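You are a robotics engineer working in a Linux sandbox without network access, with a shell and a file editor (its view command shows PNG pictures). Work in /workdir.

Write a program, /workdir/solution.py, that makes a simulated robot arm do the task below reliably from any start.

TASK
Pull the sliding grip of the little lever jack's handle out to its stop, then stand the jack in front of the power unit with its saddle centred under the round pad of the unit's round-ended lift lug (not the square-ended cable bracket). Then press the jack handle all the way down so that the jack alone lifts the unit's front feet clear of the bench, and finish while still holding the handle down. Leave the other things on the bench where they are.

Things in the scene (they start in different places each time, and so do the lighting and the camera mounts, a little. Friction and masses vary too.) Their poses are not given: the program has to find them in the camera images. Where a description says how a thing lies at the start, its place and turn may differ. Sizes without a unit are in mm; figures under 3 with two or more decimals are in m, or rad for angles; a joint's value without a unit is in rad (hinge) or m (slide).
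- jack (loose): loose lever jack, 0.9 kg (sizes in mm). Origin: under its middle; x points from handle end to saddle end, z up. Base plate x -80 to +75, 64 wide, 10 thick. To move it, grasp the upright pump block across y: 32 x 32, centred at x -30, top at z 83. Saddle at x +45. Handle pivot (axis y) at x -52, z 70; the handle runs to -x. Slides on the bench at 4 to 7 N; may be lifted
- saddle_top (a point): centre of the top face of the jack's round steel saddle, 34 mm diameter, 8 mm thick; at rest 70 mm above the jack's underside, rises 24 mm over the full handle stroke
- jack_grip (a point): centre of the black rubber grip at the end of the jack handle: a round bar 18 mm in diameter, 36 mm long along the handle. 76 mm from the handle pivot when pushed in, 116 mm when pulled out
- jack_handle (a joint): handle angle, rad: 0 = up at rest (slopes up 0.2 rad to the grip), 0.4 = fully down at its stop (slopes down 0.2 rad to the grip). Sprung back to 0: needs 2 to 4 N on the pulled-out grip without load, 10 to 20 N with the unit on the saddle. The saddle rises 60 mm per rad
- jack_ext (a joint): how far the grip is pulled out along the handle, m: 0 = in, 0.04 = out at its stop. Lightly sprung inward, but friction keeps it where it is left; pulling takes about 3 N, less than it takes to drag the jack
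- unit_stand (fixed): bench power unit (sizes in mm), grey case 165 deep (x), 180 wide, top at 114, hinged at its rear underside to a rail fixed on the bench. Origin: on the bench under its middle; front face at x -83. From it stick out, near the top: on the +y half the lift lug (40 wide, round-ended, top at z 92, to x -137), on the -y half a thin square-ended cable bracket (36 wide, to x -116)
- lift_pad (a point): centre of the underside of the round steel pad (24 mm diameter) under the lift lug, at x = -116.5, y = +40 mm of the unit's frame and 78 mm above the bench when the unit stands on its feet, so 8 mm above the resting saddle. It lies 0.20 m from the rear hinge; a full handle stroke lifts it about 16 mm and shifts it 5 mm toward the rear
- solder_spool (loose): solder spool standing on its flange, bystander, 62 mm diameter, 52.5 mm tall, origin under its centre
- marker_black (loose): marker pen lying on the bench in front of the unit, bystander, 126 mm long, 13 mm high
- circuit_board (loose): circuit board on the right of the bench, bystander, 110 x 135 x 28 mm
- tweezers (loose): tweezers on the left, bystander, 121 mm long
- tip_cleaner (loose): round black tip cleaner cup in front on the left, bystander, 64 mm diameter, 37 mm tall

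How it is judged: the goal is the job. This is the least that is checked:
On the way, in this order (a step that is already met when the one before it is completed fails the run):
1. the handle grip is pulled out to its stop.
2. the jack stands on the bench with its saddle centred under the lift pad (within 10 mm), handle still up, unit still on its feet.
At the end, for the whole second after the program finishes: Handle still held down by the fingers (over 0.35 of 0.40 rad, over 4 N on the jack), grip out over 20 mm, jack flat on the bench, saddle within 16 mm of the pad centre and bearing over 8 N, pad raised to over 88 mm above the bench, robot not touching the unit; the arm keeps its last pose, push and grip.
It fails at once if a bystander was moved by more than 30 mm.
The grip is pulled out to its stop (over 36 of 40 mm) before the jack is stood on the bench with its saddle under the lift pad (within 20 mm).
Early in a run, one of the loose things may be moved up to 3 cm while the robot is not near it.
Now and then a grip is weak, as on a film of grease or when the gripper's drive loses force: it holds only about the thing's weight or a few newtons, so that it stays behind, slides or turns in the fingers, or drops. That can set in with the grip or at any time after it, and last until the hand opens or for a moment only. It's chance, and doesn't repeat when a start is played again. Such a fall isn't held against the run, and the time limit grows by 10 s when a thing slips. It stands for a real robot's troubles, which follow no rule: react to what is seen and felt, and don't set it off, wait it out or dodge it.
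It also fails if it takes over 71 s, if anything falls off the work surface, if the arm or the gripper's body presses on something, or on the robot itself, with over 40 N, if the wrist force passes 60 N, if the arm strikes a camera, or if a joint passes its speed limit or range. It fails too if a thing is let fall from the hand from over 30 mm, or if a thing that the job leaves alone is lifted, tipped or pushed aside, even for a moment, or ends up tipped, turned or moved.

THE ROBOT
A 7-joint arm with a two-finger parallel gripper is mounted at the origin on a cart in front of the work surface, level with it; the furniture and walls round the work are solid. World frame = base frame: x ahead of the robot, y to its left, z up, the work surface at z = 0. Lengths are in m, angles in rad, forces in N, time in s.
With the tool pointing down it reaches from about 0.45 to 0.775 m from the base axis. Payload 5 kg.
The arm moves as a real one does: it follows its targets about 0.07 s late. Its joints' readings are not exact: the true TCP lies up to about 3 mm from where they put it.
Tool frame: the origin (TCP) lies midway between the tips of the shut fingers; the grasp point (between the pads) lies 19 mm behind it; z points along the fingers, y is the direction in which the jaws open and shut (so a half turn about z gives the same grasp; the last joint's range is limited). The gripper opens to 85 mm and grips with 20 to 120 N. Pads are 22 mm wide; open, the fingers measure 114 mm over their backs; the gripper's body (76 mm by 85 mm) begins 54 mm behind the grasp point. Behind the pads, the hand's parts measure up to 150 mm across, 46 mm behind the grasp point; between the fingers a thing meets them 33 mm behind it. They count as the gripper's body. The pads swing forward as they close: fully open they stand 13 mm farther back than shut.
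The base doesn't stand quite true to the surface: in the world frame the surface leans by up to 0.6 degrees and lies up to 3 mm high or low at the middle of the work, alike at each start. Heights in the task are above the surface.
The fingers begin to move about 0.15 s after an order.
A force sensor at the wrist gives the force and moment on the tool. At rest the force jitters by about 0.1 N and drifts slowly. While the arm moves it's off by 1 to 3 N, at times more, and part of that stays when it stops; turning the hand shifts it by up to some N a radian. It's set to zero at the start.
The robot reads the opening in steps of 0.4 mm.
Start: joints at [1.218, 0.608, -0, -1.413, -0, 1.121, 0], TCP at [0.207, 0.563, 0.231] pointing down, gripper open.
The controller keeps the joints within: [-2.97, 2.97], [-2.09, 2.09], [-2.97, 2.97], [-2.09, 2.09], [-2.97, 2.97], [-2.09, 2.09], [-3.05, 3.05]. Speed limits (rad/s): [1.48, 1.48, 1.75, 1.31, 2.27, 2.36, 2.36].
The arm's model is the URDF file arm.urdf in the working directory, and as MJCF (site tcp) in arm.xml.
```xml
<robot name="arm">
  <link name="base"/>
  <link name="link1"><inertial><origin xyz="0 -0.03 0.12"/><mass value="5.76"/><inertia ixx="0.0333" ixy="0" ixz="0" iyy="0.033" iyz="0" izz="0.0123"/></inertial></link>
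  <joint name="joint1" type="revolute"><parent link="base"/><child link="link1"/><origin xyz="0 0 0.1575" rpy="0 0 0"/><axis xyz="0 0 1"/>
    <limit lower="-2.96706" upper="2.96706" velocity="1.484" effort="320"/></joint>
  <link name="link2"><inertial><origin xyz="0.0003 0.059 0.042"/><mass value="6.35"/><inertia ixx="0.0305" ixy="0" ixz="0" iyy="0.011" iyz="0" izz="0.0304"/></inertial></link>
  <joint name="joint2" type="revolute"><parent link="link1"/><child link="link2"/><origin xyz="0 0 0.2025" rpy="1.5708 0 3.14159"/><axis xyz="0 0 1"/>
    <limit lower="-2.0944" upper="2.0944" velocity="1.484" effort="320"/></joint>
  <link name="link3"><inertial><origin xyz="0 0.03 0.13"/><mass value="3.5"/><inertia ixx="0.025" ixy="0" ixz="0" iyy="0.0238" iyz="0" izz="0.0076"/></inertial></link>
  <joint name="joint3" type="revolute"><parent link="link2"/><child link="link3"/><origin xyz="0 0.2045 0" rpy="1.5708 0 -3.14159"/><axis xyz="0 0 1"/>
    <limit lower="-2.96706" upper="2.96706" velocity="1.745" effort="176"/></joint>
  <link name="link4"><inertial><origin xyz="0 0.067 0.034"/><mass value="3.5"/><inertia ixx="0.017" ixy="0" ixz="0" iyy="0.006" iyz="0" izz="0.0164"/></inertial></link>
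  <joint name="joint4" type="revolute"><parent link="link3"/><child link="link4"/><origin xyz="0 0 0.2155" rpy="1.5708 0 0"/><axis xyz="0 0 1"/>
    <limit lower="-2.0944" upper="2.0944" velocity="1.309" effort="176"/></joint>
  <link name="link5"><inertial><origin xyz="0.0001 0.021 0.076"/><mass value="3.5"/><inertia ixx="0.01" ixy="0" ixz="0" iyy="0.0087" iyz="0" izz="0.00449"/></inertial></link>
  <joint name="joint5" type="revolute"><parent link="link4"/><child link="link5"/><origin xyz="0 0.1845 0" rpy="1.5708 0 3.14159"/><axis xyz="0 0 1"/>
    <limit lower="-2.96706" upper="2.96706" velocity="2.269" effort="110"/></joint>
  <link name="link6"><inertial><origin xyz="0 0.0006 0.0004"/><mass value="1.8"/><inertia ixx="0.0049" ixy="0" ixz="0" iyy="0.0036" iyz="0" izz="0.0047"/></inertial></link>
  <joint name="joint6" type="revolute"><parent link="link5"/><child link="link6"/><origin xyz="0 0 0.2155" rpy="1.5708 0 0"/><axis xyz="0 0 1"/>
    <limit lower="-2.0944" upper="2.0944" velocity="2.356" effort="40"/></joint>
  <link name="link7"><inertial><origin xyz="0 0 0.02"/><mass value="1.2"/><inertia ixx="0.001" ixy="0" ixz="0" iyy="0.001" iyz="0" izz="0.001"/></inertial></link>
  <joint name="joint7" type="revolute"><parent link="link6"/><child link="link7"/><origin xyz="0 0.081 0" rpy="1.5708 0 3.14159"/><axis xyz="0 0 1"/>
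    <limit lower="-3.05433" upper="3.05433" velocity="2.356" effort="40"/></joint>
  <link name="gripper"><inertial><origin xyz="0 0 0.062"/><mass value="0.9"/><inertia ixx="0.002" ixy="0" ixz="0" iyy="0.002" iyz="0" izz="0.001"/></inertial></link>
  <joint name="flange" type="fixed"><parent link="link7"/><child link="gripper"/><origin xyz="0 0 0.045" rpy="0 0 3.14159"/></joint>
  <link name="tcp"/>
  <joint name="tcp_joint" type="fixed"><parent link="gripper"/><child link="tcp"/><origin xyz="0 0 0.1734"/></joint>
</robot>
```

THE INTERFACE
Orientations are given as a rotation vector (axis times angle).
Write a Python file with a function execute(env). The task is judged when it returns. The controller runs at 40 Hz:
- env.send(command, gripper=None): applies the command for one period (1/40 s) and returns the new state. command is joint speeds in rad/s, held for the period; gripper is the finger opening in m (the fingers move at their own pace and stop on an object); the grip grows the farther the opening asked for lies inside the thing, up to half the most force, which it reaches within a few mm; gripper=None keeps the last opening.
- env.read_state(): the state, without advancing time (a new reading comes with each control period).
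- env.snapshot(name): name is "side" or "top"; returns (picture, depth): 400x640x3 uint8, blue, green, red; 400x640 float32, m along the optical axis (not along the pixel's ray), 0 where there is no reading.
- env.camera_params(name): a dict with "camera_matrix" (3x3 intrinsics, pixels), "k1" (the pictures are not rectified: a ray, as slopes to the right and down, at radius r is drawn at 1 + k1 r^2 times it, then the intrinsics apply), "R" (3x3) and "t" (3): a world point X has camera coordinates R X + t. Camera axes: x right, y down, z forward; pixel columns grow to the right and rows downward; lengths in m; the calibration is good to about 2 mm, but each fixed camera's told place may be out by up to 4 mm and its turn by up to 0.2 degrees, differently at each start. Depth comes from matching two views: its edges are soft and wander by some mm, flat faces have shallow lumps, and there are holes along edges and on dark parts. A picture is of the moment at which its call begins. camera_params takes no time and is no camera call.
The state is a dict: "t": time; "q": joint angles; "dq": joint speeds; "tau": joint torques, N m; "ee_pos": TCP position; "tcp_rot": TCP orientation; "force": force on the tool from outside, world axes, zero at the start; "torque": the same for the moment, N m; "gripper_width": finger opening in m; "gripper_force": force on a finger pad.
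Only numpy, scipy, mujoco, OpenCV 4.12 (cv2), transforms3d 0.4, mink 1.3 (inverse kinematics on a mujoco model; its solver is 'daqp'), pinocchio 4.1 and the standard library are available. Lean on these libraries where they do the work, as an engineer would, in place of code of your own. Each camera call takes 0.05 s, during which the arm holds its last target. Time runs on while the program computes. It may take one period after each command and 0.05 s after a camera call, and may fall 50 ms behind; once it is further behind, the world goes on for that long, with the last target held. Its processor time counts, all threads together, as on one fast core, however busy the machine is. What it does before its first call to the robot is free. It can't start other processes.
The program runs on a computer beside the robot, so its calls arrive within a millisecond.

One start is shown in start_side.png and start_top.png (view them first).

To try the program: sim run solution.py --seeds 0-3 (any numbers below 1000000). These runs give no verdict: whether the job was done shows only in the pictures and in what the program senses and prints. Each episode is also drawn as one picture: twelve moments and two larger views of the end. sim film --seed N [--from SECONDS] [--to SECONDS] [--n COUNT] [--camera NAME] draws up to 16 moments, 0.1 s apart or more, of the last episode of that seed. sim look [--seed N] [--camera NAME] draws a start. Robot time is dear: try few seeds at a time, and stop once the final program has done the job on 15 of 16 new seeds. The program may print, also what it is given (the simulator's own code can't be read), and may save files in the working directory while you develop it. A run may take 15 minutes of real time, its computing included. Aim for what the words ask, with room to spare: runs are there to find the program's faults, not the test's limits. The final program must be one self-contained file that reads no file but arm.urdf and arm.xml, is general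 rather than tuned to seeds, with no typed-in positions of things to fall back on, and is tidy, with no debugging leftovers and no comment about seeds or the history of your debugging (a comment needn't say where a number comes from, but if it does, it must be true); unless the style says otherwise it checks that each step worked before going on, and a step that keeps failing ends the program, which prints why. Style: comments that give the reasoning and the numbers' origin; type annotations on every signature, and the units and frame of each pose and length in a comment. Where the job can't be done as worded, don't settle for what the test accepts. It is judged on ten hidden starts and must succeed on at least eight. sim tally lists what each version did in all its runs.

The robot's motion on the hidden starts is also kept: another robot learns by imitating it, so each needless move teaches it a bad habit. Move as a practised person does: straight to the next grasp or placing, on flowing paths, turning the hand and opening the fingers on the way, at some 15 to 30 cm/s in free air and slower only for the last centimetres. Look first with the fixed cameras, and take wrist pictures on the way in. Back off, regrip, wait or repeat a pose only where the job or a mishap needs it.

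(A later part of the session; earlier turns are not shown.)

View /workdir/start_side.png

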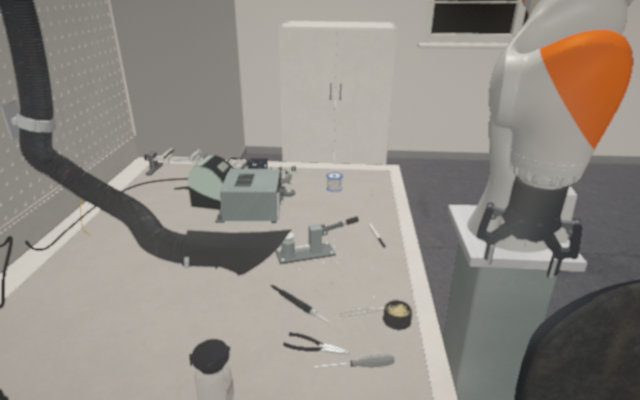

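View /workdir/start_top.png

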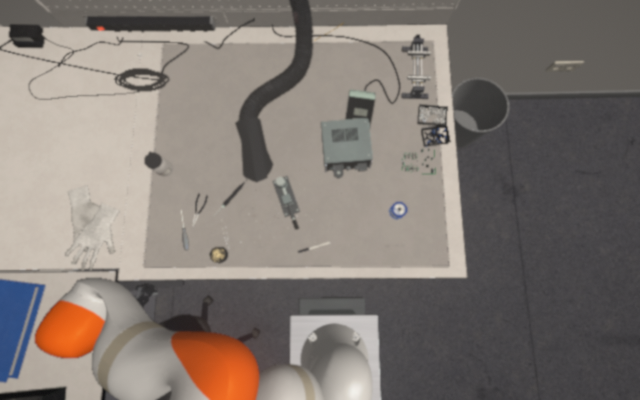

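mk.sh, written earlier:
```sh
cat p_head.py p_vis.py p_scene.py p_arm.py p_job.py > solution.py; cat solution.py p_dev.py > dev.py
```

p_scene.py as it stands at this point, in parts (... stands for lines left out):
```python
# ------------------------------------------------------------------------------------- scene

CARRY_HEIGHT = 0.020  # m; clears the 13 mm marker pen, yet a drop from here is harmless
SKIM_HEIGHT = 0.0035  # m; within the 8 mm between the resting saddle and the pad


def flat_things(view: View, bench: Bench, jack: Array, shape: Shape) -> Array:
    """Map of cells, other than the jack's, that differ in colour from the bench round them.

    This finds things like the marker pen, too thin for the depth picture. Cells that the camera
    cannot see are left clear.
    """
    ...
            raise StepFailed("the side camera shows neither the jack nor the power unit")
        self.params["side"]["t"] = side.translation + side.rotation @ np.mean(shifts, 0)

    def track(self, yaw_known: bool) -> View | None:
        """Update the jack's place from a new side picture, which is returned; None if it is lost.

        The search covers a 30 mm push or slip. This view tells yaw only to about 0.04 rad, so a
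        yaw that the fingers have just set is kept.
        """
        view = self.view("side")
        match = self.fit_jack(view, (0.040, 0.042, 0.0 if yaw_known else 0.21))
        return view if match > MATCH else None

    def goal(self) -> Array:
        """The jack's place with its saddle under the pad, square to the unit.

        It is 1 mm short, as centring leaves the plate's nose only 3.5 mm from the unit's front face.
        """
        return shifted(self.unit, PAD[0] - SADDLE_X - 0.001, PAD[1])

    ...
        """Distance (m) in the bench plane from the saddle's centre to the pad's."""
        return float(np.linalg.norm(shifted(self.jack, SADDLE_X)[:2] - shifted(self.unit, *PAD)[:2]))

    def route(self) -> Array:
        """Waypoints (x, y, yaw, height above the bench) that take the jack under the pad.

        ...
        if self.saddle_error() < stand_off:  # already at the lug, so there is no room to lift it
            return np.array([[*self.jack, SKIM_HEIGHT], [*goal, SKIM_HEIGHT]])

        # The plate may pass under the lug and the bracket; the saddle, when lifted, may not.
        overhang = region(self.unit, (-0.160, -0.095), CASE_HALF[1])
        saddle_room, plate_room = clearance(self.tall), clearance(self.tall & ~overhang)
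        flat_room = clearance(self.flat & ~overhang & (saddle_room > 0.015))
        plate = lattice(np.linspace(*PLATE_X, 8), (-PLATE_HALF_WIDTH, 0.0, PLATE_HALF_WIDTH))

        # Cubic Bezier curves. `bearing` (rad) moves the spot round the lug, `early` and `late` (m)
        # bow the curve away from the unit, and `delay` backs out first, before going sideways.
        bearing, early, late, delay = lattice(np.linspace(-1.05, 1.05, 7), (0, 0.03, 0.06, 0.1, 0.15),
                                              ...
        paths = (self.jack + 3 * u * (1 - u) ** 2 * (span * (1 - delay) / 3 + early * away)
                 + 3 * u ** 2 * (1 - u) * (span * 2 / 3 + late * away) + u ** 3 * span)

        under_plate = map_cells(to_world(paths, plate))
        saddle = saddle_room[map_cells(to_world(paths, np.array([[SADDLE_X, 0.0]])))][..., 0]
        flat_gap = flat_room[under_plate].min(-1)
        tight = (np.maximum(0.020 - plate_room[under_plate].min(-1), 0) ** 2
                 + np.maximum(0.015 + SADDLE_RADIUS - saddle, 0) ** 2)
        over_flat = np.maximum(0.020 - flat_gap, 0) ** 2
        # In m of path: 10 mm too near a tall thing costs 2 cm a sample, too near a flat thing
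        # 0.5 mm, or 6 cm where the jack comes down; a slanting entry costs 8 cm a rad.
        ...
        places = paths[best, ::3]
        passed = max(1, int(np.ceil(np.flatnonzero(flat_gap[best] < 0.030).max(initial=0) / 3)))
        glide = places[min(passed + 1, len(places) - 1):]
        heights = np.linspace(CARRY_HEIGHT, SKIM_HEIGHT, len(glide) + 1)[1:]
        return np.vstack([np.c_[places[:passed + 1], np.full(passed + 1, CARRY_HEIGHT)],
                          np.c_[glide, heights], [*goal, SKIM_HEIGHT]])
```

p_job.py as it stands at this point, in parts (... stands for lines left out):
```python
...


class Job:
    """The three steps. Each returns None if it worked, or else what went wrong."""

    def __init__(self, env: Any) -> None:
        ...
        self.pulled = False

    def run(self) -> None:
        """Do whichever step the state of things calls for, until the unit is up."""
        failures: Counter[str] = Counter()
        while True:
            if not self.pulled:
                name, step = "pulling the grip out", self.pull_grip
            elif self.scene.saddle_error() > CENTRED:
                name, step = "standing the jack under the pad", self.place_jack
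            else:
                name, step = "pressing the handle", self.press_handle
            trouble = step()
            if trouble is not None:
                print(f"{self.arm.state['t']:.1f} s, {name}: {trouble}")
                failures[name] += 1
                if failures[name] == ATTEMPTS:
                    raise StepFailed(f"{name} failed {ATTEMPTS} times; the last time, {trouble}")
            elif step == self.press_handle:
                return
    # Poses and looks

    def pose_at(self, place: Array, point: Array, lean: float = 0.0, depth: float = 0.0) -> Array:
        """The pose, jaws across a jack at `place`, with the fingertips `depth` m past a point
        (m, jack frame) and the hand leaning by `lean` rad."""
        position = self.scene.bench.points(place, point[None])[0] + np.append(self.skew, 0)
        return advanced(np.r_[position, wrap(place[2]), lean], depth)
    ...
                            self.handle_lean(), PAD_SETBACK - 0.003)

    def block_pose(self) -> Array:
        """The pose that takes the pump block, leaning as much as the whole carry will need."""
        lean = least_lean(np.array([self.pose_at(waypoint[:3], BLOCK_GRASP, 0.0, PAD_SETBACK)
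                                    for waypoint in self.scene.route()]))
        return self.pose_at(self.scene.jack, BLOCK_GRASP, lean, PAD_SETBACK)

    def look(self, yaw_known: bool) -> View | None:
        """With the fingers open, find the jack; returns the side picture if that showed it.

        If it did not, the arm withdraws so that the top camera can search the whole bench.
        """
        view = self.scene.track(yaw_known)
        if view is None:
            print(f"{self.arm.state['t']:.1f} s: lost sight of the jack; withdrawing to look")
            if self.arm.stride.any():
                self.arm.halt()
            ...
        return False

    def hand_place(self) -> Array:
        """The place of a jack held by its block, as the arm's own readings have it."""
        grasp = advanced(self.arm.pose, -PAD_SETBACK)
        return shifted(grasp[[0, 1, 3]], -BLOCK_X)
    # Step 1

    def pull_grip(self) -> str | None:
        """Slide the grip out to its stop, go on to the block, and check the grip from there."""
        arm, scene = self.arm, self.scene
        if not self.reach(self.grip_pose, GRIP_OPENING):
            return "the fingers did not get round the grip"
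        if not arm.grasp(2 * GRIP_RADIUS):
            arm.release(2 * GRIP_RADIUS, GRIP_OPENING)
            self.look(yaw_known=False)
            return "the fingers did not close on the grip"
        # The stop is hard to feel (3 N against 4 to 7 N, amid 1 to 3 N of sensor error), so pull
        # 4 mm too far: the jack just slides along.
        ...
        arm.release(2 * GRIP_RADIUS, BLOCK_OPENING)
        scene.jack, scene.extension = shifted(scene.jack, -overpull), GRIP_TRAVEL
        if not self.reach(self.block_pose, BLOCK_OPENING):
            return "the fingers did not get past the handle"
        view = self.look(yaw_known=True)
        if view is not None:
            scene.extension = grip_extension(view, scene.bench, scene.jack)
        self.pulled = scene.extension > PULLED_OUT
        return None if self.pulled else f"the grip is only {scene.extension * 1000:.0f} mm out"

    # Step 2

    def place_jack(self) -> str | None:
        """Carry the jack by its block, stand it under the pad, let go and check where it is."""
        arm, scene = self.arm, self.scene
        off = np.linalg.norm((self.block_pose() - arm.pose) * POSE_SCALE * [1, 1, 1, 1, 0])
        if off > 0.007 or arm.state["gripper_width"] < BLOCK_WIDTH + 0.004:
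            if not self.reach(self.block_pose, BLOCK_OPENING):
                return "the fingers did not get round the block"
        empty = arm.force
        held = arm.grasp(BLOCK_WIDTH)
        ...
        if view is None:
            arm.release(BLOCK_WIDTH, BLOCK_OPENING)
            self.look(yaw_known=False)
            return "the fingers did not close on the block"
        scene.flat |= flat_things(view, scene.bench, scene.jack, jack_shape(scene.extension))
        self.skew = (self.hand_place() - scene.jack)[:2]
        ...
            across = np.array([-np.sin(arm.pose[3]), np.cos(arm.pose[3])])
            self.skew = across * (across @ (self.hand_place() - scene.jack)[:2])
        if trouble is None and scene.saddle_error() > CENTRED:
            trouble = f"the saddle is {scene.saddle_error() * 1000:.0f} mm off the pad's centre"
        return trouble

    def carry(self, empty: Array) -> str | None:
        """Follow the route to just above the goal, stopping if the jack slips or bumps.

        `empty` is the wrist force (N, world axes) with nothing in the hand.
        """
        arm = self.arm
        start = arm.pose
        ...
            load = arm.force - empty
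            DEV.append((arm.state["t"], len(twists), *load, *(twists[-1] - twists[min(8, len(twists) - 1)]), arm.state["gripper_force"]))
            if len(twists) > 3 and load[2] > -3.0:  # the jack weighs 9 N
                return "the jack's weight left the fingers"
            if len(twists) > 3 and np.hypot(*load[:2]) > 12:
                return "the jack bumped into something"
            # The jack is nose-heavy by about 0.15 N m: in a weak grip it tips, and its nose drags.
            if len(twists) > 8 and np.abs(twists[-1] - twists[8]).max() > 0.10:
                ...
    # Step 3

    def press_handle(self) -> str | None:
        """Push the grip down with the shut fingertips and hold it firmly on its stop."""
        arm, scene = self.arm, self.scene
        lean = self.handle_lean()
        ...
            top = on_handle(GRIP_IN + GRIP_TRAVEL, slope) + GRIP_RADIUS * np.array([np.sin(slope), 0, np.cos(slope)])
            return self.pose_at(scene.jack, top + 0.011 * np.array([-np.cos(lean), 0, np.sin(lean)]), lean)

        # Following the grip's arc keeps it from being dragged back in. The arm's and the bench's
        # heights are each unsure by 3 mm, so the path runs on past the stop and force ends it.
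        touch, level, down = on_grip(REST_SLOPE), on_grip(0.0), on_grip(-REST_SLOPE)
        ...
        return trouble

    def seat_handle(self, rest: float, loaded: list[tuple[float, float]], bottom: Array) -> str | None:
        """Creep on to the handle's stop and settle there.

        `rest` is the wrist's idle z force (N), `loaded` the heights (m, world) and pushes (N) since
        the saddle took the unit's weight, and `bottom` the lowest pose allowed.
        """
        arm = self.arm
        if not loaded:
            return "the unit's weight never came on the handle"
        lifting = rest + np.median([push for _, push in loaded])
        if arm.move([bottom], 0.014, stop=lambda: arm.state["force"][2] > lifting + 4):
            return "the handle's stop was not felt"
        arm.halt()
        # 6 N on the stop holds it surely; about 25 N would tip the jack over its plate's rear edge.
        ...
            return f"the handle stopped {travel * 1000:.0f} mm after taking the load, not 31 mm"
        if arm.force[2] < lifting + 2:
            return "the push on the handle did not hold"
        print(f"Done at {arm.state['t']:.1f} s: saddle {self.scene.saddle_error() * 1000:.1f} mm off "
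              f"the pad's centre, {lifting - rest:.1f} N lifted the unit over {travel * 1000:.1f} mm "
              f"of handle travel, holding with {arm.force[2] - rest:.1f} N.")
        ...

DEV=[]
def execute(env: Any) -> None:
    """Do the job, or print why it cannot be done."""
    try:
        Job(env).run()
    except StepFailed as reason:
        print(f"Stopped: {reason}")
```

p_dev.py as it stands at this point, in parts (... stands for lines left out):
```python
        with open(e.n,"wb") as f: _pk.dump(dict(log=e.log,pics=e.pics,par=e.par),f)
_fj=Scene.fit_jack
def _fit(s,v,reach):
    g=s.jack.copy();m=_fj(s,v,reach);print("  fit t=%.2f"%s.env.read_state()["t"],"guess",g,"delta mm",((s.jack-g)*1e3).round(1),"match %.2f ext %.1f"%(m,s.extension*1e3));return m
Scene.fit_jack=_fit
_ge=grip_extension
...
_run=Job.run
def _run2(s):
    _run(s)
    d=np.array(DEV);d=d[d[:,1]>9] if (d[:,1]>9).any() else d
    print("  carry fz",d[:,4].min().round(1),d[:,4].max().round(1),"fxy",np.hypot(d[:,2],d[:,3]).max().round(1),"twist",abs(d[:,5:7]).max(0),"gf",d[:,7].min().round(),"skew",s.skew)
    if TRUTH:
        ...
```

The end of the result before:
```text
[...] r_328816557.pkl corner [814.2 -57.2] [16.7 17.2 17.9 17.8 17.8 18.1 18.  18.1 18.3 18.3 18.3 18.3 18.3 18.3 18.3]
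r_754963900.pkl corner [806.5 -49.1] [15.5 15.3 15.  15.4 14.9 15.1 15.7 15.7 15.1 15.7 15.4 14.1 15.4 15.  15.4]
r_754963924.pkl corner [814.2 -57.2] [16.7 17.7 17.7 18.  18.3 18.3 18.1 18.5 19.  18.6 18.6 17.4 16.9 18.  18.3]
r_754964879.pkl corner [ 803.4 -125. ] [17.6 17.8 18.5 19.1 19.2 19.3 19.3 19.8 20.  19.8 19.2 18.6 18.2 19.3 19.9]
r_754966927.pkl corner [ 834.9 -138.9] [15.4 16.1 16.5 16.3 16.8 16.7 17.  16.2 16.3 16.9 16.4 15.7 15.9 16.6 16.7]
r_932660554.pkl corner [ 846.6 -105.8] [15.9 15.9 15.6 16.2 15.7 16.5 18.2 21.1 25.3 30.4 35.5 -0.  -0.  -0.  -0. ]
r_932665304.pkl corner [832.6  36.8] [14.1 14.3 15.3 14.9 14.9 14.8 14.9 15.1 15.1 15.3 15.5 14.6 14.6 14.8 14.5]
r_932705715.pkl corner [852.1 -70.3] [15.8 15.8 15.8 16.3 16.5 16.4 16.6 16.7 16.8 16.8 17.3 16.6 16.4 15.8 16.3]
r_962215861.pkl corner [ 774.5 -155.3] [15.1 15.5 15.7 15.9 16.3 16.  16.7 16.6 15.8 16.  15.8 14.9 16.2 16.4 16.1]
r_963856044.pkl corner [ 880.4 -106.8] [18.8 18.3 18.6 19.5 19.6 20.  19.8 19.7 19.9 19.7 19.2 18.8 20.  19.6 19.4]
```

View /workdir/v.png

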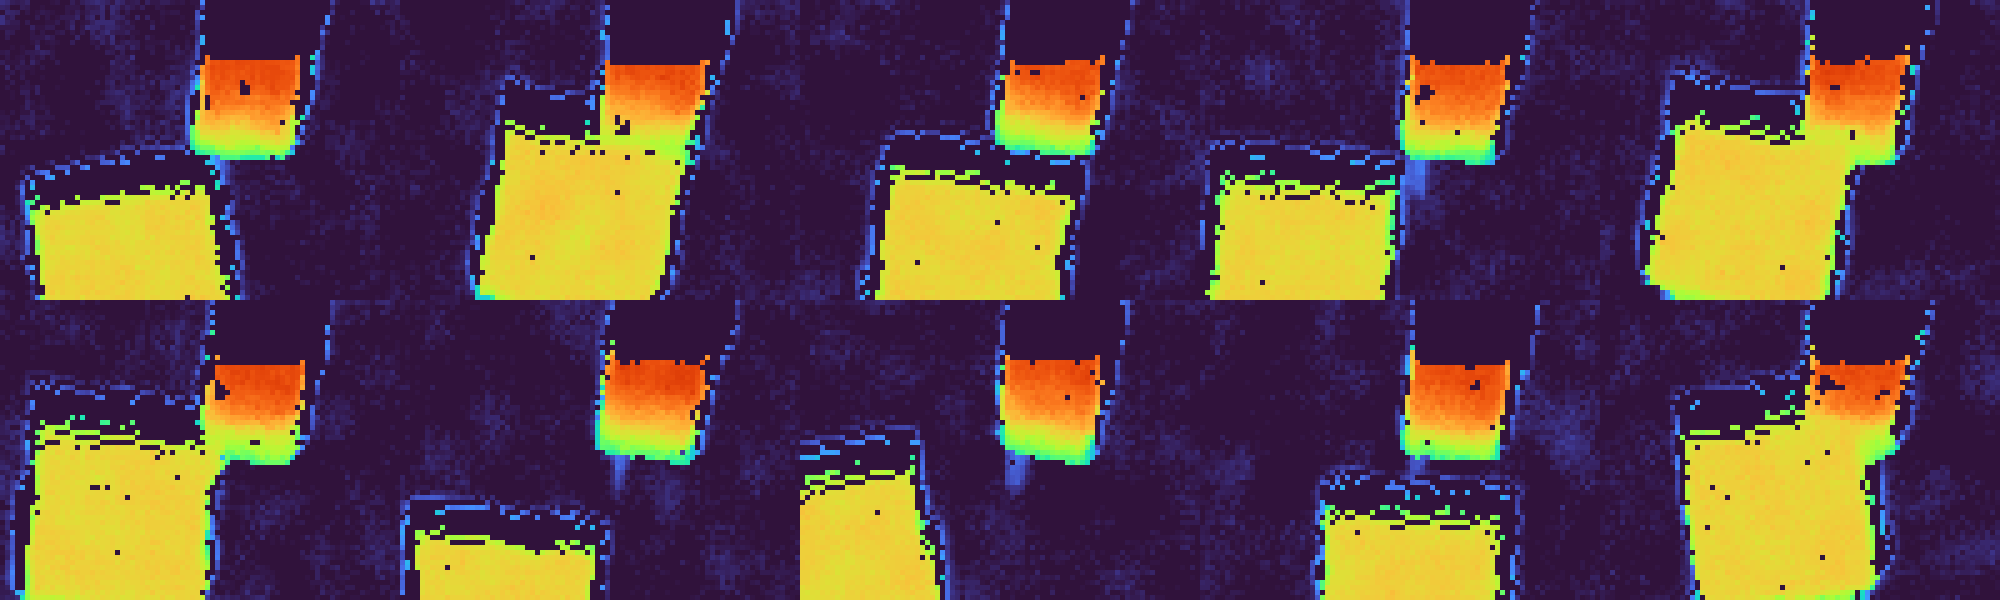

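```bash
cd /workdir; python3 - <<'E'
s=open("p_scene.py").read()
s=s.replace("SKIM_HEIGHT = 0.0035","CROSS_HEIGHT = 0.027  # m; right over the pen, with room for a short slip; drops stay under 30 mm\nSKIM_HEIGHT = 0.0035")
s=s.replace("\n\n\ndef flat_things","\nFOOTPRINT = lattice(np.linspace(*PLATE_X, 8), np.linspace(-1, 1, 3) * PLATE_HALF_WIDTH)  # m, jack frame\n\n\ndef flat_things",1)
a=s.index("    def track(");b=s.index("    def goal")
s=s[:a]+'''    def track(self, yaw_known: bool) -> View | None:
        """Update the jack's place from a new side picture, which is returned; None if it is lost.

        The search covers a 30 mm push or slip. This view tells yaw only to about 0.05 rad, so
        the old yaw is kept unless the picture clearly differs.
        """
        view = self.view("side")
        yaw = self.jack[2]
        match = self.fit_jack(view, (0.040, 0.042, 0.0 if yaw_known else 0.21))
        if 0 < abs(self.jack[2] - yaw) < 0.06:
            self.jack[2] = yaw
            self.fit_jack(view, (0.002, 0.002, 0.0))
        return view if match > MATCH else None

'''+s[b:]
s=s.replace('''    def route(self)''','''    def overhang(self) -> Array:
        """Map of the strip before the unit's face, where the lug and the bracket stick out."""
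        return region(self.unit, (-0.160, -0.095), CASE_HALF[1])

    def flat_gap(self, places: Array) -> Array:
        """Distance (m) from the jack's plate at each of `places` to the nearest flat thing."""
        room = clearance(self.flat & ~self.overhang() & (clearance(self.tall) > 0.015))
        return room[map_cells(to_world(places, FOOTPRINT))].min(-1)

    def route(self)''')
a=s.index("        # The plate may pass under");b=s.index("        # Cubic Bezier")
s=s[:a]+s[b:]
a=s.index("        under_plate =");b=s.index("        over_flat =")
s=s[:a]+'''        # The plate may pass under the lug and the bracket; the saddle, when lifted, may not.
        plate_gap = clearance(self.tall & ~self.overhang())[map_cells(to_world(paths, FOOTPRINT))]
        saddle_gap = clearance(self.tall)[map_cells(to_world(paths, np.array([[SADDLE_X, 0.0]])))]
        tight = (np.maximum(0.020 - plate_gap.min(-1), 0) ** 2
                 + np.maximum(0.015 + SADDLE_RADIUS - saddle_gap[..., 0], 0) ** 2)
        flat_gap = self.flat_gap(paths)
'''+s[b:]
s=s.replace("""        heights = np.linspace(CARRY_HEIGHT,""","""        height = CROSS_HEIGHT if flat_gap[best].min() < 0.005 else CARRY_HEIGHT
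        heights = np.linspace(height,""").replace("np.full(passed + 1, CARRY_HEIGHT)","np.full(passed + 1, height)")
open("p_scene.py","w").write(s)
E
cat > p_job.py <<'E'
# --------------------------------------------------------------------------------------- job

FREE_SPEED = 0.30  # m/s
NEAR_SPEED = 0.22  # m/s, round the jack and with it in hand
PRESS_SPEED = 0.05  # m/s
LAST_STRETCH = (0.015, 0.08)  # m and m/s for the end of a reach
GRIP_OPENING = 0.050  # m; 16 mm to spare on each side of the grip
BLOCK_OPENING = 0.064  # m; 16 mm to spare on each side of the block
BLOCK_GRASP = np.array([BLOCK_X, 0.0, 0.064])  # m, jack frame; leaves the palm 14 mm above the block
CLEAR_HEIGHT = 0.15  # m, world z; fingertips this high pass over the jack and the unit
FAR = 0.25  # m; a hand farther than this from its goal is not at the jack
CENTRED = 0.006  # m; the 10 mm allowed less twice the side camera's 2 mm scatter
LOADED_TRAVEL = 0.031  # m; the saddle rises 8 of its 24 mm idly, so 2/3 of the grip's 46 mm stroke
MOST_PUSH = 48.0  # N; well short of the wrist's 60 N even with the sensor's error
ATTEMPTS = 4  # for each step


class Job:
    """The three steps. Each returns None if it worked, or else what went wrong."""

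    def __init__(self, env: Any) -> None:
        self.arm = Arm(env)
        self.lookout = self.arm.pose  # from here both cameras see the bench past the arm
        self.scene = Scene(env)
        self.skew = np.zeros(2)  # m, world xy: where the arm finds a thing, less where it is seen
        self.pulled = False

    def run(self) -> None:
        """Do whichever step the state of things calls for, until the unit is up."""
        failures: Counter[str] = Counter()
        while True:
            if not self.pulled:
                name, step = "pulling the grip out", self.pull_grip
            elif self.scene.saddle_error() > CENTRED:
                name, step = "standing the jack under the pad", self.place_jack
            else:
                name, step = "pressing the handle", self.press_handle
            trouble = step()
            if trouble is not None:
                print(f"{self.arm.state['t']:.1f} s, {name}: {trouble}")
                failures[name] += 1
                if failures[name] == ATTEMPTS:
                    raise StepFailed(f"{name} failed {ATTEMPTS} times; the last time, {trouble}")
            elif step == self.press_handle:
                return

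    # Poses

    def pose_at(self, place: Array, point: Array, lean: float = 0.0, depth: float = 0.0) -> Array:
        """The pose, jaws across a jack at `place`, with the fingertips `depth` m past a point
        (m, jack frame) and the hand leaning by `lean` rad."""
        position = self.scene.bench.points(place, point[None])[0] + np.append(self.skew, 0)
        return advanced(np.r_[position, wrap(place[2]), lean], depth)

    def handle_lean(self) -> float:
        """The lean (rad) for work on the grip: square to the resting handle, or more if the arm
        needs that to reach the grip when it is pulled out and pressed down."""
        tip = on_handle(GRIP_IN + GRIP_TRAVEL + GRIP_LENGTH / 2, -REST_SLOPE)
        return max(REST_SLOPE, least_lean(self.pose_at(self.scene.jack, tip)[None]))

    def grip_pose(self) -> Array:
        """The pose that takes the grip near the middle of the pads."""
        return self.pose_at(self.scene.jack, on_handle(GRIP_IN + self.scene.extension),
                            self.handle_lean(), PAD_SETBACK - 0.003)

    def block_pose(self) -> Array:
        """The pose that takes the pump block, leaning as much as the whole carry will need."""
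        lean = least_lean(np.array([self.pose_at(place, BLOCK_GRASP, 0.0, PAD_SETBACK)
                                    for place in self.scene.route()[:, :3]]))
        return self.pose_at(self.scene.jack, BLOCK_GRASP, lean, PAD_SETBACK)

    def press_pose(self, slope: float) -> Array:
        """The pose with the shut fingertips on the pulled-out grip, the handle at `slope` rad.

        The tips' inner edge, half a pad (11 mm) from the TCP, bears on the grip's middle.
        """
        lean = self.handle_lean()
        top = (on_handle(GRIP_IN + GRIP_TRAVEL, slope)
               + GRIP_RADIUS * np.array([np.sin(slope), 0, np.cos(slope)]))
        return self.pose_at(self.scene.jack, top + 0.011 * np.array([-np.cos(lean), 0, np.sin(lean)]), lean)

    def held_place(self) -> Array:
        """The place of a jack held by its block, as the arm's own readings have it."""
        return shifted(advanced(self.arm.pose, -PAD_SETBACK)[[0, 1, 3]], -BLOCK_X)

    def offset_to(self, pose: Array) -> tuple[float, float]:
        """How far (m) a pose lies ahead of and to the left of the hand, along its own axes."""
        dx, dy = pose[:2] - self.arm.pose[:2]
        cos, sin = np.cos(pose[3]), np.sin(pose[3])
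        return float(dx * cos + dy * sin), float(dy * cos - dx * sin)

    def is_at(self, pose: Array) -> bool:
        """Whether closing the fingers here is as good as at `pose`; they centre the jack themselves."""
        ahead, left = self.offset_to(pose)
        height, yaw, lean = np.abs(pose - self.arm.pose)[2:]
        return max(abs(ahead), height) < 0.006 and abs(left) < 0.010 and max(yaw, lean) < 0.08

    # Looking and reaching

    def look(self, yaw_known: bool = False) -> View | None:
        """With the fingers open, find the jack; returns the side picture if that showed it.

        If it did not, the arm withdraws so that the top camera can search the whole bench.
        """
        view = self.scene.track(yaw_known)
        if view is None:
            print(f"{self.arm.state['t']:.1f} s: lost sight of the jack; withdrawing to look")
            above = raised(self.arm.pose, max(0.0, CLEAR_HEIGHT + 0.03 - self.arm.pose[2]))
            self.arm.move([above, above, *swing(above, self.lookout)], FREE_SPEED)
            self.scene.survey()
        return view

    def approach(self, target: Callable[[], Array], opening: float) -> None:
        """Move the fingers, opening to `opening` m, to a pose on the jack.

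        They always come down over the sprung handle and run along it, so that a misjudged place
        pushes the jack aside at worst, and never drives a finger down onto the block.
        """
        arm = self.arm
        arm.opening = opening
        goal = target()
        if np.linalg.norm(goal[:3] - arm.pose[:3]) > FAR:
            # The jack may be moved while the arm is on its way, so look again without stopping.
            grip = self.grip_pose()
            arm.move([*swing(arm.pose, advanced(grip, -0.10)), grip], FREE_SPEED,
                     stop=lambda: np.linalg.norm(grip[:3] - arm.pose[:3]) < 0.13)
            if self.look() is None:
                return
            goal = target()
        via = []
        if arm.pose[2] > 0.10 or abs(self.offset_to(goal)[1]) > GRIP_OPENING / 2:  # not astride it
            grip = self.grip_pose()
            via = [advanced(grip, -0.09), advanced(grip, -0.05), grip]
            if not arm.stride.any():
                arm.release(opening - 0.010, opening)
                via.insert(0, raised(arm.pose, CLEAR_HEIGHT - arm.pose[2]))
        rest = arm.force
        if not arm.move([*via, goal], FREE_SPEED if via else NEAR_SPEED, LAST_STRETCH,
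                        stop=lambda: np.linalg.norm(arm.force - rest) > 12):
            arm.halt()
            arm.move([raised(arm.pose, CLEAR_HEIGHT - arm.pose[2])], NEAR_SPEED)

    def reach(self, target: Callable[[], Array], opening: float) -> View | None:
        """Approach until a picture, which is returned, shows the fingers in place; else None."""
        for _ in range(3):
            self.approach(target, opening)
            view = self.look()
            if view is not None and self.is_at(target()):
                return view
        return None

    def let_go(self, width: float, opening: float, yaw_known: bool) -> None:
        """Open the fingers to `opening` m from a part `width` m thick, and see where the jack is.

        The fingers had it centred, so a small sideways offset in the picture is skew.
        """
        self.arm.release(width, opening)
        if self.look(yaw_known) is not None:
            left = self.offset_to(self.pose_at(self.scene.jack, PIVOT))[1]
            if abs(left) < 0.012:
                yaw = self.scene.jack[2]
                self.skew = self.skew - left * np.array([-np.sin(yaw), np.cos(yaw)])

    # Step 1

    def pull_grip(self) -> str | None:
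        """Slide the grip out to its stop, go on to the block, and check the grip from there."""
        arm, scene = self.arm, self.scene
        if self.reach(self.grip_pose, GRIP_OPENING) is None:
            return "the fingers did not get round the grip"
        if not arm.grasp(2 * GRIP_RADIUS):
            arm.release(2 * GRIP_RADIUS, GRIP_OPENING)
            self.look()
            return "the fingers did not close on the grip"
        # The stop is hard to feel (3 N against 4 to 7 N, amid 1 to 3 N of sensor error), so pull
        # 4 mm too far: the jack just slides along.
        before, overpull = scene.extension, 0.004
        along, _, up = on_handle(GRIP_TRAVEL - before + overpull) - PIVOT
        yaw = arm.pose[3]
        arm.move([arm.pose + [along * np.cos(yaw), along * np.sin(yaw), up, 0, 0]], 0.10)
        scene.jack, scene.extension = shifted(scene.jack, -overpull), GRIP_TRAVEL
        self.let_go(2 * GRIP_RADIUS, BLOCK_OPENING, yaw_known=False)
        view = self.reach(self.block_pose, BLOCK_OPENING)
        if view is None:
            return "the fingers did not get past the handle"
        # A grip at its stop reads 38 to 42 mm. If it reads a little less both before and after
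        # a pull, that is this view's bias.
        scene.extension = grip_extension(view, scene.bench, scene.jack)
        self.pulled = scene.extension > 0.037 or min(before, scene.extension) > 0.034
        return None if self.pulled else f"the grip is only {scene.extension * 1000:.0f} mm out"

    # Step 2

    def place_jack(self) -> str | None:
        """Carry the jack by its block, stand it under the pad, let go and check where it is."""
        arm, scene = self.arm, self.scene
        if not self.is_at(self.block_pose()) and self.reach(self.block_pose, BLOCK_OPENING) is None:
            return "the fingers did not get round the block"
        empty = arm.force
        if not arm.grasp(BLOCK_WIDTH):
            arm.release(BLOCK_WIDTH, BLOCK_OPENING)
            self.look()
            return "the fingers did not close on the block"
        # The fingers have centred and squared the jack. Seeing it now tells how the arm's
        # readings differ from the cameras', which would otherwise go straight into the placing.
        scene.jack = self.held_place() - np.append(self.skew, 0)
        view = scene.track(yaw_known=True)
        if view is not None:
            self.skew = (self.held_place() - scene.jack)[:2]
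            scene.flat |= flat_things(view, scene.bench, scene.jack, jack_shape(scene.extension))

        trouble = self.carry(empty)
        self.set_down(empty)
        scene.jack = self.held_place() - np.append(self.skew, 0)
        self.let_go(BLOCK_WIDTH, BLOCK_OPENING if trouble else GRIP_OPENING, yaw_known=True)
        if trouble is None and scene.saddle_error() > CENTRED:
            trouble = f"the saddle is {scene.saddle_error() * 1000:.0f} mm off the pad's centre"
        return trouble

    def carry(self, empty: Array) -> str | None:
        """Follow the route to just above the goal, stopping if the jack slips or bumps.

        `empty` is the wrist force (N, world axes) with nothing in the hand.
        """
        arm = self.arm
        start, route = arm.pose, self.scene.route()
        poses = np.array([self.pose_at(place, BLOCK_GRASP, start[4], PAD_SETBACK)
                          for place in route[:, :3]])
        poses[:, 2] += route[:, 3] + start[2] - poses[0, 2]
        twists: list[Array] = []  # one for each period since the jack left the bench
        trouble = None

        def must_stop() -> bool:
            nonlocal trouble
            if twists or arm.state["ee_pos"][2] > start[2] + 0.002:
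                twists.append(arm.twist)
            if len(twists) <= 3:  # the averaged force still holds readings from before lift-off
                return False
            load = arm.force - empty
            if load[2] > -3.0:  # the jack weighs 9 N
                trouble = "the jack's weight left the fingers"
                return True
            if np.hypot(*load[:2]) > 12:
                trouble = "the jack bumped into something"
                return True
            # The jack is nose-heavy by about 0.15 N m: in a weak grip it tips, and its nose drags.
            # It still hangs in the fingers then, so first get it clear of anything underneath.
            if len(twists) > 8 and np.abs(twists[-1] - twists[8]).max() > 0.10:
                trouble = "the jack shifted in the fingers"
            return trouble is not None and self.scene.flat_gap(self.held_place()) > 0.010

        # The descent is slow enough for a jack that hangs too low to meet the bench gently.
        if not arm.move(list(poses), NEAR_SPEED, (0.012, 0.04), sink=0.018, stop=must_stop):
            arm.halt()
        return trouble

    def set_down(self, empty: Array) -> None:
        """Lower the hand until the bench bears most of the jack; `empty` is as for `carry`."""
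        arm = self.arm

        def landed() -> bool:
            return arm.state["force"][2] - empty[2] > -4.0

        if not landed():
            level = self.pose_at(self.held_place(), BLOCK_GRASP, arm.pose[4], PAD_SETBACK)[2]
            # The 8 mm cover the bench's lean and a grasp that was a little low on the block.
            arm.move([raised(arm.pose, level - 0.008 - arm.pose[2])], 0.009, stop=landed)
            arm.halt()

    # Step 3

    def press_handle(self) -> str | None:
        """Push the grip down with the shut fingertips and hold it firmly on its stop."""
        arm, scene = self.arm, self.scene
        # Following the grip's arc keeps it from being dragged back in. The arm's and the bench's
        # heights are each unsure by 3 mm, so the path runs on past the stop and force ends it.
        touch, level, down = (self.press_pose(slope) for slope in (REST_SLOPE, 0.0, -REST_SLOPE))
        bottom = raised(down, -0.015)
        if np.linalg.norm(touch[:3] - arm.pose[:3]) > FAR:
            via = swing(arm.pose, raised(touch, 0.06))
        else:
            via = [raised(arm.pose, max(0.0, touch[2] + 0.015 - arm.pose[2])), raised(touch, 0.03)]

        def over_grip() -> bool:
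            if arm.state["ee_pos"][2] > BLOCK_TOP:
                arm.opening = 0.0
            return np.linalg.norm(arm.pose[:3] - touch[:3]) < 0.007

        arm.move([*via, raised(touch, 0.012), touch], NEAR_SPEED, (0.008, PRESS_SPEED), stop=over_grip)
        rest = float(np.mean([state["force"][2] for state in arm.history]))
        loaded: list[tuple[float, float]] = []  # world z (m) and push (N) once the unit is borne

        def near_stop() -> bool:
            push = arm.state["force"][2] - rest
            if loaded or arm.force[2] - rest > 6.5:  # between 2 to 4 N idle and 10 to 20 N loaded
                loaded.append((arm.state["ee_pos"][2], push))
                return loaded[0][0] - arm.pose[2] > LOADED_TRAVEL - 0.007 or push > 30
            return arm.pose[2] < down[2] + 0.008

        arm.move([touch, level, down, bottom], PRESS_SPEED, stop=near_stop)
        trouble = (self.seat_handle(rest, loaded, bottom) if loaded
                   else "the unit's weight never came on the handle")
        if trouble is not None:
            arm.halt()
            arm.move([touch, raised(touch, 0.04)], 0.08)  # lets the unit down gently
            view = self.look()
            if view is not None:
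                scene.extension = grip_extension(view, scene.bench, scene.jack)
            self.pulled = scene.extension > 0.030  # any less, and the fingertips miss the grip
        return trouble

    def seat_handle(self, rest: float, loaded: list[tuple[float, float]], bottom: Array) -> str | None:
        """Creep on to the handle's stop and settle there.

        `rest` is the wrist's idle z force (N), `loaded` the heights (m, world z) and pushes (N)
        since the saddle took the unit's weight, and `bottom` the lowest pose allowed.
        """
        arm = self.arm
        lifting = float(np.median([force for _, force in loaded[:12]]))  # over the first 15 mm

        def push() -> float:
            return float(arm.state["force"][2] - rest)

        def travel() -> float:
            return float(loaded[0][0] - arm.state["ee_pos"][2])

        if arm.move([bottom], 0.014, stop=lambda: push() > lifting + 4):
            return "the handle's stop was not felt"
        if travel() > LOADED_TRAVEL - 0.003:
            arm.halt()
            # 6 N on the stop holds it surely; about 20 N would tip the jack over its plate's edge.
            for _ in range(12):
                arm.step(raised(arm.pose, np.clip(2e-5 * (push() - lifting - 6), -2e-4, 2e-4)))
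        else:
            # Too early for the stop: the rising unit rubs on something. The added load bears on
            # the saddle, so the jack cannot tip; go on slowly, as far as the wrist allows.
            arm.move([bottom], 0.008, stop=lambda: travel() > LOADED_TRAVEL or push() > MOST_PUSH)
            arm.halt()
            if travel() < LOADED_TRAVEL - 0.002:
                raise StepFailed(f"something blocks the unit: {MOST_PUSH:.0f} N leave the handle "
                                 f"{(LOADED_TRAVEL - travel()) * 1000:.0f} mm short of its stop")
        if travel() > LOADED_TRAVEL + 0.007 or push() < lifting + 2:
            return "the handle does not rest on its stop"
        print(f"Done at {arm.state['t']:.1f} s: saddle {self.scene.saddle_error() * 1000:.1f} mm off "
              f"the pad's centre; {lifting:.0f} N lifted the unit over {travel() * 1000:.0f} mm of "
              f"the handle's travel; holding with {push():.0f} N.")
        return None


def execute(env: Any) -> None:
    """Do the job, or print why it cannot be done."""
    try:
        Job(env).run()
    except StepFailed as reason:
        print(f"Stopped: {reason}")
E
python3 - <<'E'
s=open("p_dev.py").read()
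a=s.index("    d=np.array(DEV)");b=s.index("    if TRUTH")
s=s[:a]+s[b:]
s=s.replace('m=_fj(s,v,reach);print(','m=_fj(s,v,reach);reach[0]>.003 and print(')
open("p_dev.py","w").write(s)
E
sh mk.sh; sim run dev.py --seeds 4-6 | grep -v drawn;sim run dev.py --seeds 10-12 | grep -v drawn
```

```text
seed 4: ran (13.48 s, 0.11 s of it while the program computed)
  peaks (forces smoothed over 0.04 s; joint_speed as a share of its limit): {'wrist_N': 47.6, 'joint_speed': 0.45}
  printed:
    data/r_541839830.pkl
      fit t=0.16 guess [ 0.605 -0.14   0.   ] delta mm [-1.9  0.6  6.4] match 0.82 ext 11.5
      fit t=2.78 guess [ 0.6031 -0.1394  0.0064] delta mm [ 17.7 -11.1 -15.7] match 0.83 ext 9.5
      fit t=3.81 guess [ 0.6207 -0.1496  0.0064] delta mm [  0.1  -0.8 -23.6] match 0.73 ext 9.5
      fit t=5.01 guess [ 0.6165 -0.1495  0.0064] delta mm [ -0.2   1.3 -42.6] match 0.75 ext 40.0
      fit t=6.06 guess [ 0.6159 -0.1463  0.0064] delta mm [  0.5  -1.9 -28.5] match 0.80 ext 40.0
      ext 38.5
      fit t=6.56 guess [ 0.6159 -0.1463  0.0064] delta mm [0.  1.4 0. ] match 0.84 ext 38.5
      fit t=9.16 guess [ 0.6301  0.0675 -0.1872] delta mm [-2.3 -0.2  0. ] match 0.78 ext 38.5
    BIG 11.6833 [0.4528 0.0964 0.0592] [-3.3842  2.9883 39.9316]
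    BIG 11.7583 [0.4528 0.0964 0.0589] [-3.3271  3.0177 40.4596]
    BIG 11.7833 [0.4528 0.0964 0.0588] [-3.3561  2.8145 40.7447]
    BIG 11.8083 [0.4528 0.0964 0.0587] [-3.2688  2.8922 41.6404]
    BIG 11.8333 [0.4529 0.0964 0.0585] [-3.6144  2.7451 42.0144]
    BIG 11.8583 [0.4528 0.0964 0.0583] [-3.629   2.6912 42.7977]
    BIG 11.8833 [0.4529 0.0964 0.0581] [-3.9173  2.7189 42.1927]
    BIG 11.9083 [0.4529 0.0964 0.0579] [-3.6059  2.5831 41.9945]
    BIG 11.9333 [0.4528 0.0964 0.0577] [-3.3802  2.6455 42.4189]
    BIG 11.9583 [0.4529 0.0964 0.0575] [-3.2832  2.6575 42.993 ]
    BIG 11.9833 [0.4529 0.0964 0.0573] [-3.1216  2.7701 43.4148]
    BIG 12.0083 [0.4529 0.0964 0.0571] [-3.2033  2.4481 44.0725]
    BIG 12.0333 [0.4529 0.0964 0.0569] [-3.1125  2.4083 44.6135]
    BIG 12.0583 [0.453  0.0964 0.0568] [-3.44    2.636  45.2811]
    BIG 12.0833 [0.453  0.0964 0.0566] [-2.995   2.5848 46.0133]
    BIG 12.1083 [0.4529 0.0964 0.0564] [-3.1264  2.4862 46.7741]
    BIG 12.1333 [0.453  0.0964 0.0562] [-3.2125  2.6756 47.6929]
    BIG 12.1583 [0.453  0.0964 0.056 ] [-3.4229  2.9003 48.5644]
    BIG 12.1833 [0.453  0.0964 0.0559] [-3.0105  2.9888 47.9482]
    Stopped: something blocks the unit: 48 N leave the handle 3 mm short of its stop
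seed 5: ran (15.22 s, 0.05 s of it while the program computed)
  peaks (forces smoothed over 0.04 s; joint_speed as a share of its limit): {'wrist_N': 21.83, 'joint_speed': 0.48}
  printed:
    data/r_541839821.pkl
      fit t=0.15 guess [ 0.571   0.13   -0.5236] delta mm [ 10.2  -3.8 -22.5] match 0.90 ext -7.0
      fit t=1.98 guess [ 0.5811  0.1262 -0.5461] delta mm [-0.7 -1.4 -4.9] match 0.82 ext 3.5
      fit t=3.02 guess [ 0.5805  0.1251 -0.5461] delta mm [-0.  -0.1 -1. ] match 0.68 ext 3.5
      fit t=4.30 guess [ 0.577   0.1271 -0.5461] delta mm [-24.5  11.7 -17.5] match 0.86 ext 40.0
      fit t=5.25 guess [ 0.5529  0.1397 -0.5461] delta mm [ -0.3  -1.  -16.6] match 0.85 ext 40.0
      ext 40.0
      fit t=5.75 guess [ 0.5529  0.1397 -0.5461] delta mm [0.9 1.5 0. ] match 0.83 ext 40.0
      fit t=8.28 guess [ 0.6213  0.0835 -0.0999] delta mm [0.4 1.8 0. ] match 0.80 ext 40.0
    Done at 11.5 s: saddle 2.0 mm off the pad's centre; 16 N lifted the unit over 32 mm of the handle's travel; holding with 21 N.
      TRUTH saddle-pad [  0.    0.9 -14.5] believed [-0.6  1.9  0. ] m 0.79 ext 38.0
seed 6: ran (19.3 s, 0.07 s of it while the program computed)
  peaks (forces smoothed over 0.04 s; joint_speed as a share of its limit): {'wrist_N': 19.95, 'joint_speed': 0.5}
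  printed:
    data/r_541839868.pkl
      fit t=0.17 guess [0.495 0.27  0.   ] delta mm [ 0.4  0.3 13.4] match 0.79 ext 8.5
      fit t=1.50 guess [0.4954 0.2703 0.0134] delta mm [  0.1  -0.7 -15.9] match 0.82 ext 9.0
      fit t=2.48 guess [0.4955 0.2705 0.0134] delta mm [  0.   -0.9 -17.4] match 0.75 ext 9.0
      fit t=3.25 guess [0.4956 0.2703 0.0134] delta mm [ 23.7  -3.  -43.3] match 0.79 ext 9.0
    3.2 s, pulling the grip out: the fingers did not close on the grip
      fit t=3.70 guess [0.5196 0.2698 0.0134] delta mm [ -0.5  -2.6 -45. ] match 0.72 ext 9.0
      fit t=4.90 guess [0.5156 0.269  0.0134] delta mm [ -0.7  -1.  -25.3] match 0.77 ext 40.0
      fit t=5.95 guess [0.5151 0.2691 0.0134] delta mm [ -0.1  -1.1 -22.5] match 0.84 ext 40.0
      ext 40.0
      fit t=6.45 guess [0.5151 0.2691 0.0134] delta mm [-0.1  2.   0. ] match 0.79 ext 40.0
      fit t=9.30 guess [0.5201 0.1052 0.2057] delta mm [-0.7  0.9  0. ] match 0.87 ext 40.0
    9.2 s, standing the jack under the pad: the jack shifted in the fingers
      fit t=9.53 guess [0.5194 0.106  0.2057] delta mm [ 0.  -0.3 -3.1] match 0.84 ext 40.0
      fit t=10.03 guess [0.5194 0.106  0.2057] delta mm [ 0. -0.  0.] match 0.86 ext 40.0
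      fit t=12.40 guess [0.5661 0.1136 0.2071] delta mm [-0.3 -0.1  0. ] match 0.82 ext 40.0
    Done at 15.6 s: saddle 1.3 mm off the pad's centre; 15 N lifted the unit over 32 mm of the handle's travel; holding with 20 N.
      TRUTH saddle-pad [-1.7  0.6 13.2] believed [-1.3 -0.3 -0. ] m 0.78 ext 38.5
3 run
seed 10: ran (18.96 s, 0.16 s of it while the program computed)
  peaks (forces smoothed over 0.04 s; joint_speed as a share of its limit): {'wrist_N': 20.74, 'joint_speed': 0.49}
  printed:
    data/r_587490354.pkl
      fit t=0.16 guess [ 0.474  -0.2922  0.2618] delta mm [-0.3  4.  34. ] match 0.76 ext 9.5
      fit t=3.33 guess [ 0.4737 -0.2883  0.2958] delta mm [  6.5 -21.8   9.8] match 0.81 ext 10.5
      fit t=4.36 guess [ 0.4804 -0.3105  0.2958] delta mm [ -0.2   0.7 -10.3] match 0.74 ext 10.5
      fit t=5.53 guess [ 0.4762 -0.3107  0.2958] delta mm [ 0.5  0.8 -2.2] match 0.69 ext 40.0
      fit t=6.61 guess [ 0.4767 -0.3101  0.2958] delta mm [-0.1  0.2  5.3] match 0.70 ext 40.0
      ext 41.5
      fit t=7.11 guess [ 0.4767 -0.3101  0.2958] delta mm [-0.  -0.3  0. ] match 0.83 ext 41.5
      fit t=10.46 guess [ 0.6334  0.0287 -0.1576] delta mm [-3.4  5.5  0. ] match 0.84 ext 41.5
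    10.4 s, standing the jack under the pad: the saddle is 7 mm off the pad's centre
      fit t=10.86 guess [ 0.6342  0.0336 -0.1576] delta mm [-4.1  0.5  0. ] match 0.80 ext 41.5
      fit t=11.83 guess [ 0.6334  0.0287 -0.1576] delta mm [-0.8  0.3  0. ] match 0.83 ext 41.5
    Done at 15.1 s: saddle 1.9 mm off the pad's centre; 15 N lifted the unit over 32 mm of the handle's travel; holding with 20 N.
      TRUTH saddle-pad [-0.9 -1.5  2.4] believed [-1.8  0.4 -0. ] m 0.79 ext 37.5
seed 11: ran (18.33 s, 0.06 s of it while the program computed)
  peaks (forces smoothed over 0.04 s; joint_speed as a share of its limit): {'wrist_N': 20.5, 'joint_speed': 0.52}
  printed:
    data/r_587486186.pkl
      fit t=0.10 guess [ 0.5146  0.2228 -0.6109] delta mm [ 6.  -2.4 22. ] match 0.75 ext -4.5
      fit t=1.71 guess [ 0.5206  0.2204 -0.5889] delta mm [-1.  -0.6 -3.4] match 0.83 ext 1.5
      fit t=2.76 guess [ 0.5196  0.22   -0.5889] delta mm [ 0.1  0.  -6.4] match 0.71 ext 1.5
      fit t=4.03 guess [ 0.5163  0.2224 -0.5889] delta mm [-11.2  19.7  96.1] match 0.74 ext 40.0
      fit t=5.03 guess [ 0.5052  0.2421 -0.4928] delta mm [-0.1 -0.1  2. ] match 0.75 ext 40.0
      ext 37.5
      fit t=5.53 guess [ 0.5052  0.2421 -0.4928] delta mm [-0.5 -0.1  0. ] match 0.70 ext 37.5
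      fit t=7.91 guess [ 0.5043  0.1935 -0.4862] delta mm [-1.6  0.8  0. ] match 0.74 ext 37.5
    7.9 s, standing the jack under the pad: the jack shifted in the fingers
      fit t=8.16 guess [ 0.5026  0.1943 -0.4862] delta mm [0.2 0.5 9.7] match 0.76 ext 37.5
      fit t=8.66 guess [ 0.5026  0.1943 -0.4862] delta mm [0.  0.1 0. ] match 0.74 ext 37.5
      fit t=11.23 guess [ 0.5449 -0.012  -0.4611] delta mm [1.3 1.6 0. ] match 0.71 ext 37.5
    Done at 14.6 s: saddle 2.1 mm off the pad's centre; 14 N lifted the unit over 33 mm of the handle's travel; holding with 20 N.
      TRUTH saddle-pad [1.9 2.3 6.7] believed [0.4 2.  0. ] m 0.78 ext 37.0
seed 12: ran (20.56 s, 0.11 s of it while the program computed)
  peaks (forces smoothed over 0.04 s; joint_speed as a share of its limit): {'wrist_N': 22.58, 'joint_speed': 0.49}
  printed:
    data/r_587567131.pkl
      fit t=0.21 guess [ 0.6132 -0.1753 -0.3491] delta mm [ 0.2  4.8 28.9] match 0.82 ext 13.0
      fit t=2.86 guess [ 0.6134 -0.1705 -0.3202] delta mm [-11.3   8.5  12.1] match 0.61 ext 11.0
      fit t=3.83 guess [ 0.602  -0.1631 -0.3202] delta mm [  0.3  -0.3 -16.3] match 0.52 ext 11.0
      fit t=5.01 guess [ 0.5985 -0.161  -0.3202] delta mm [ -0.2   0.7 -10.9] match 0.52 ext 40.0
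      fit t=6.08 guess [ 0.5985 -0.1595 -0.3202] delta mm [ 0.5 -0.8 -1.2] match 0.58 ext 40.0
      ext 40.5
      fit t=6.58 guess [ 0.5985 -0.1595 -0.3202] delta mm [ 0.2 -0.8  0. ] match 0.62 ext 40.5
      fit t=9.26 guess [ 0.4695  0.1684 -0.1915] delta mm [-7.3 -2.3  0. ] match 0.56 ext 40.5
    9.2 s, standing the jack under the pad: the jack's weight left the fingers
      fit t=9.56 guess [ 0.4622  0.1661 -0.1915] delta mm [-1.2  3.8 -4.2] match 0.65 ext 40.5
      fit t=10.06 guess [ 0.4622  0.1661 -0.1915] delta mm [-1.1  3.9  0. ] match 0.65 ext 40.5
      fit t=12.21 guess [ 0.5035  0.1738 -0.1915] delta mm [-0.6 -0.2  0. ] match 0.73 ext 40.5
    12.2 s, standing the jack under the pad: the jack shifted in the fingers
      fit t=12.71 guess [ 0.5035  0.1735 -0.1915] delta mm [-0.5  0.2  0. ] match 0.77 ext 40.5
      fit t=13.83 guess [ 0.5137  0.1754 -0.1915] delta mm [-0.6 -0.2  0. ] match 0.77 ext 40.5
    Done at 17.1 s: saddle 1.6 mm off the pad's centre; 18 N lifted the unit over 32 mm of the handle's travel; holding with 23 N.
      TRUTH saddle-pad [-0.3  2.5  5.5] believed [-1.6  0.   0. ] m 0.66 ext 38.5
3 run
```

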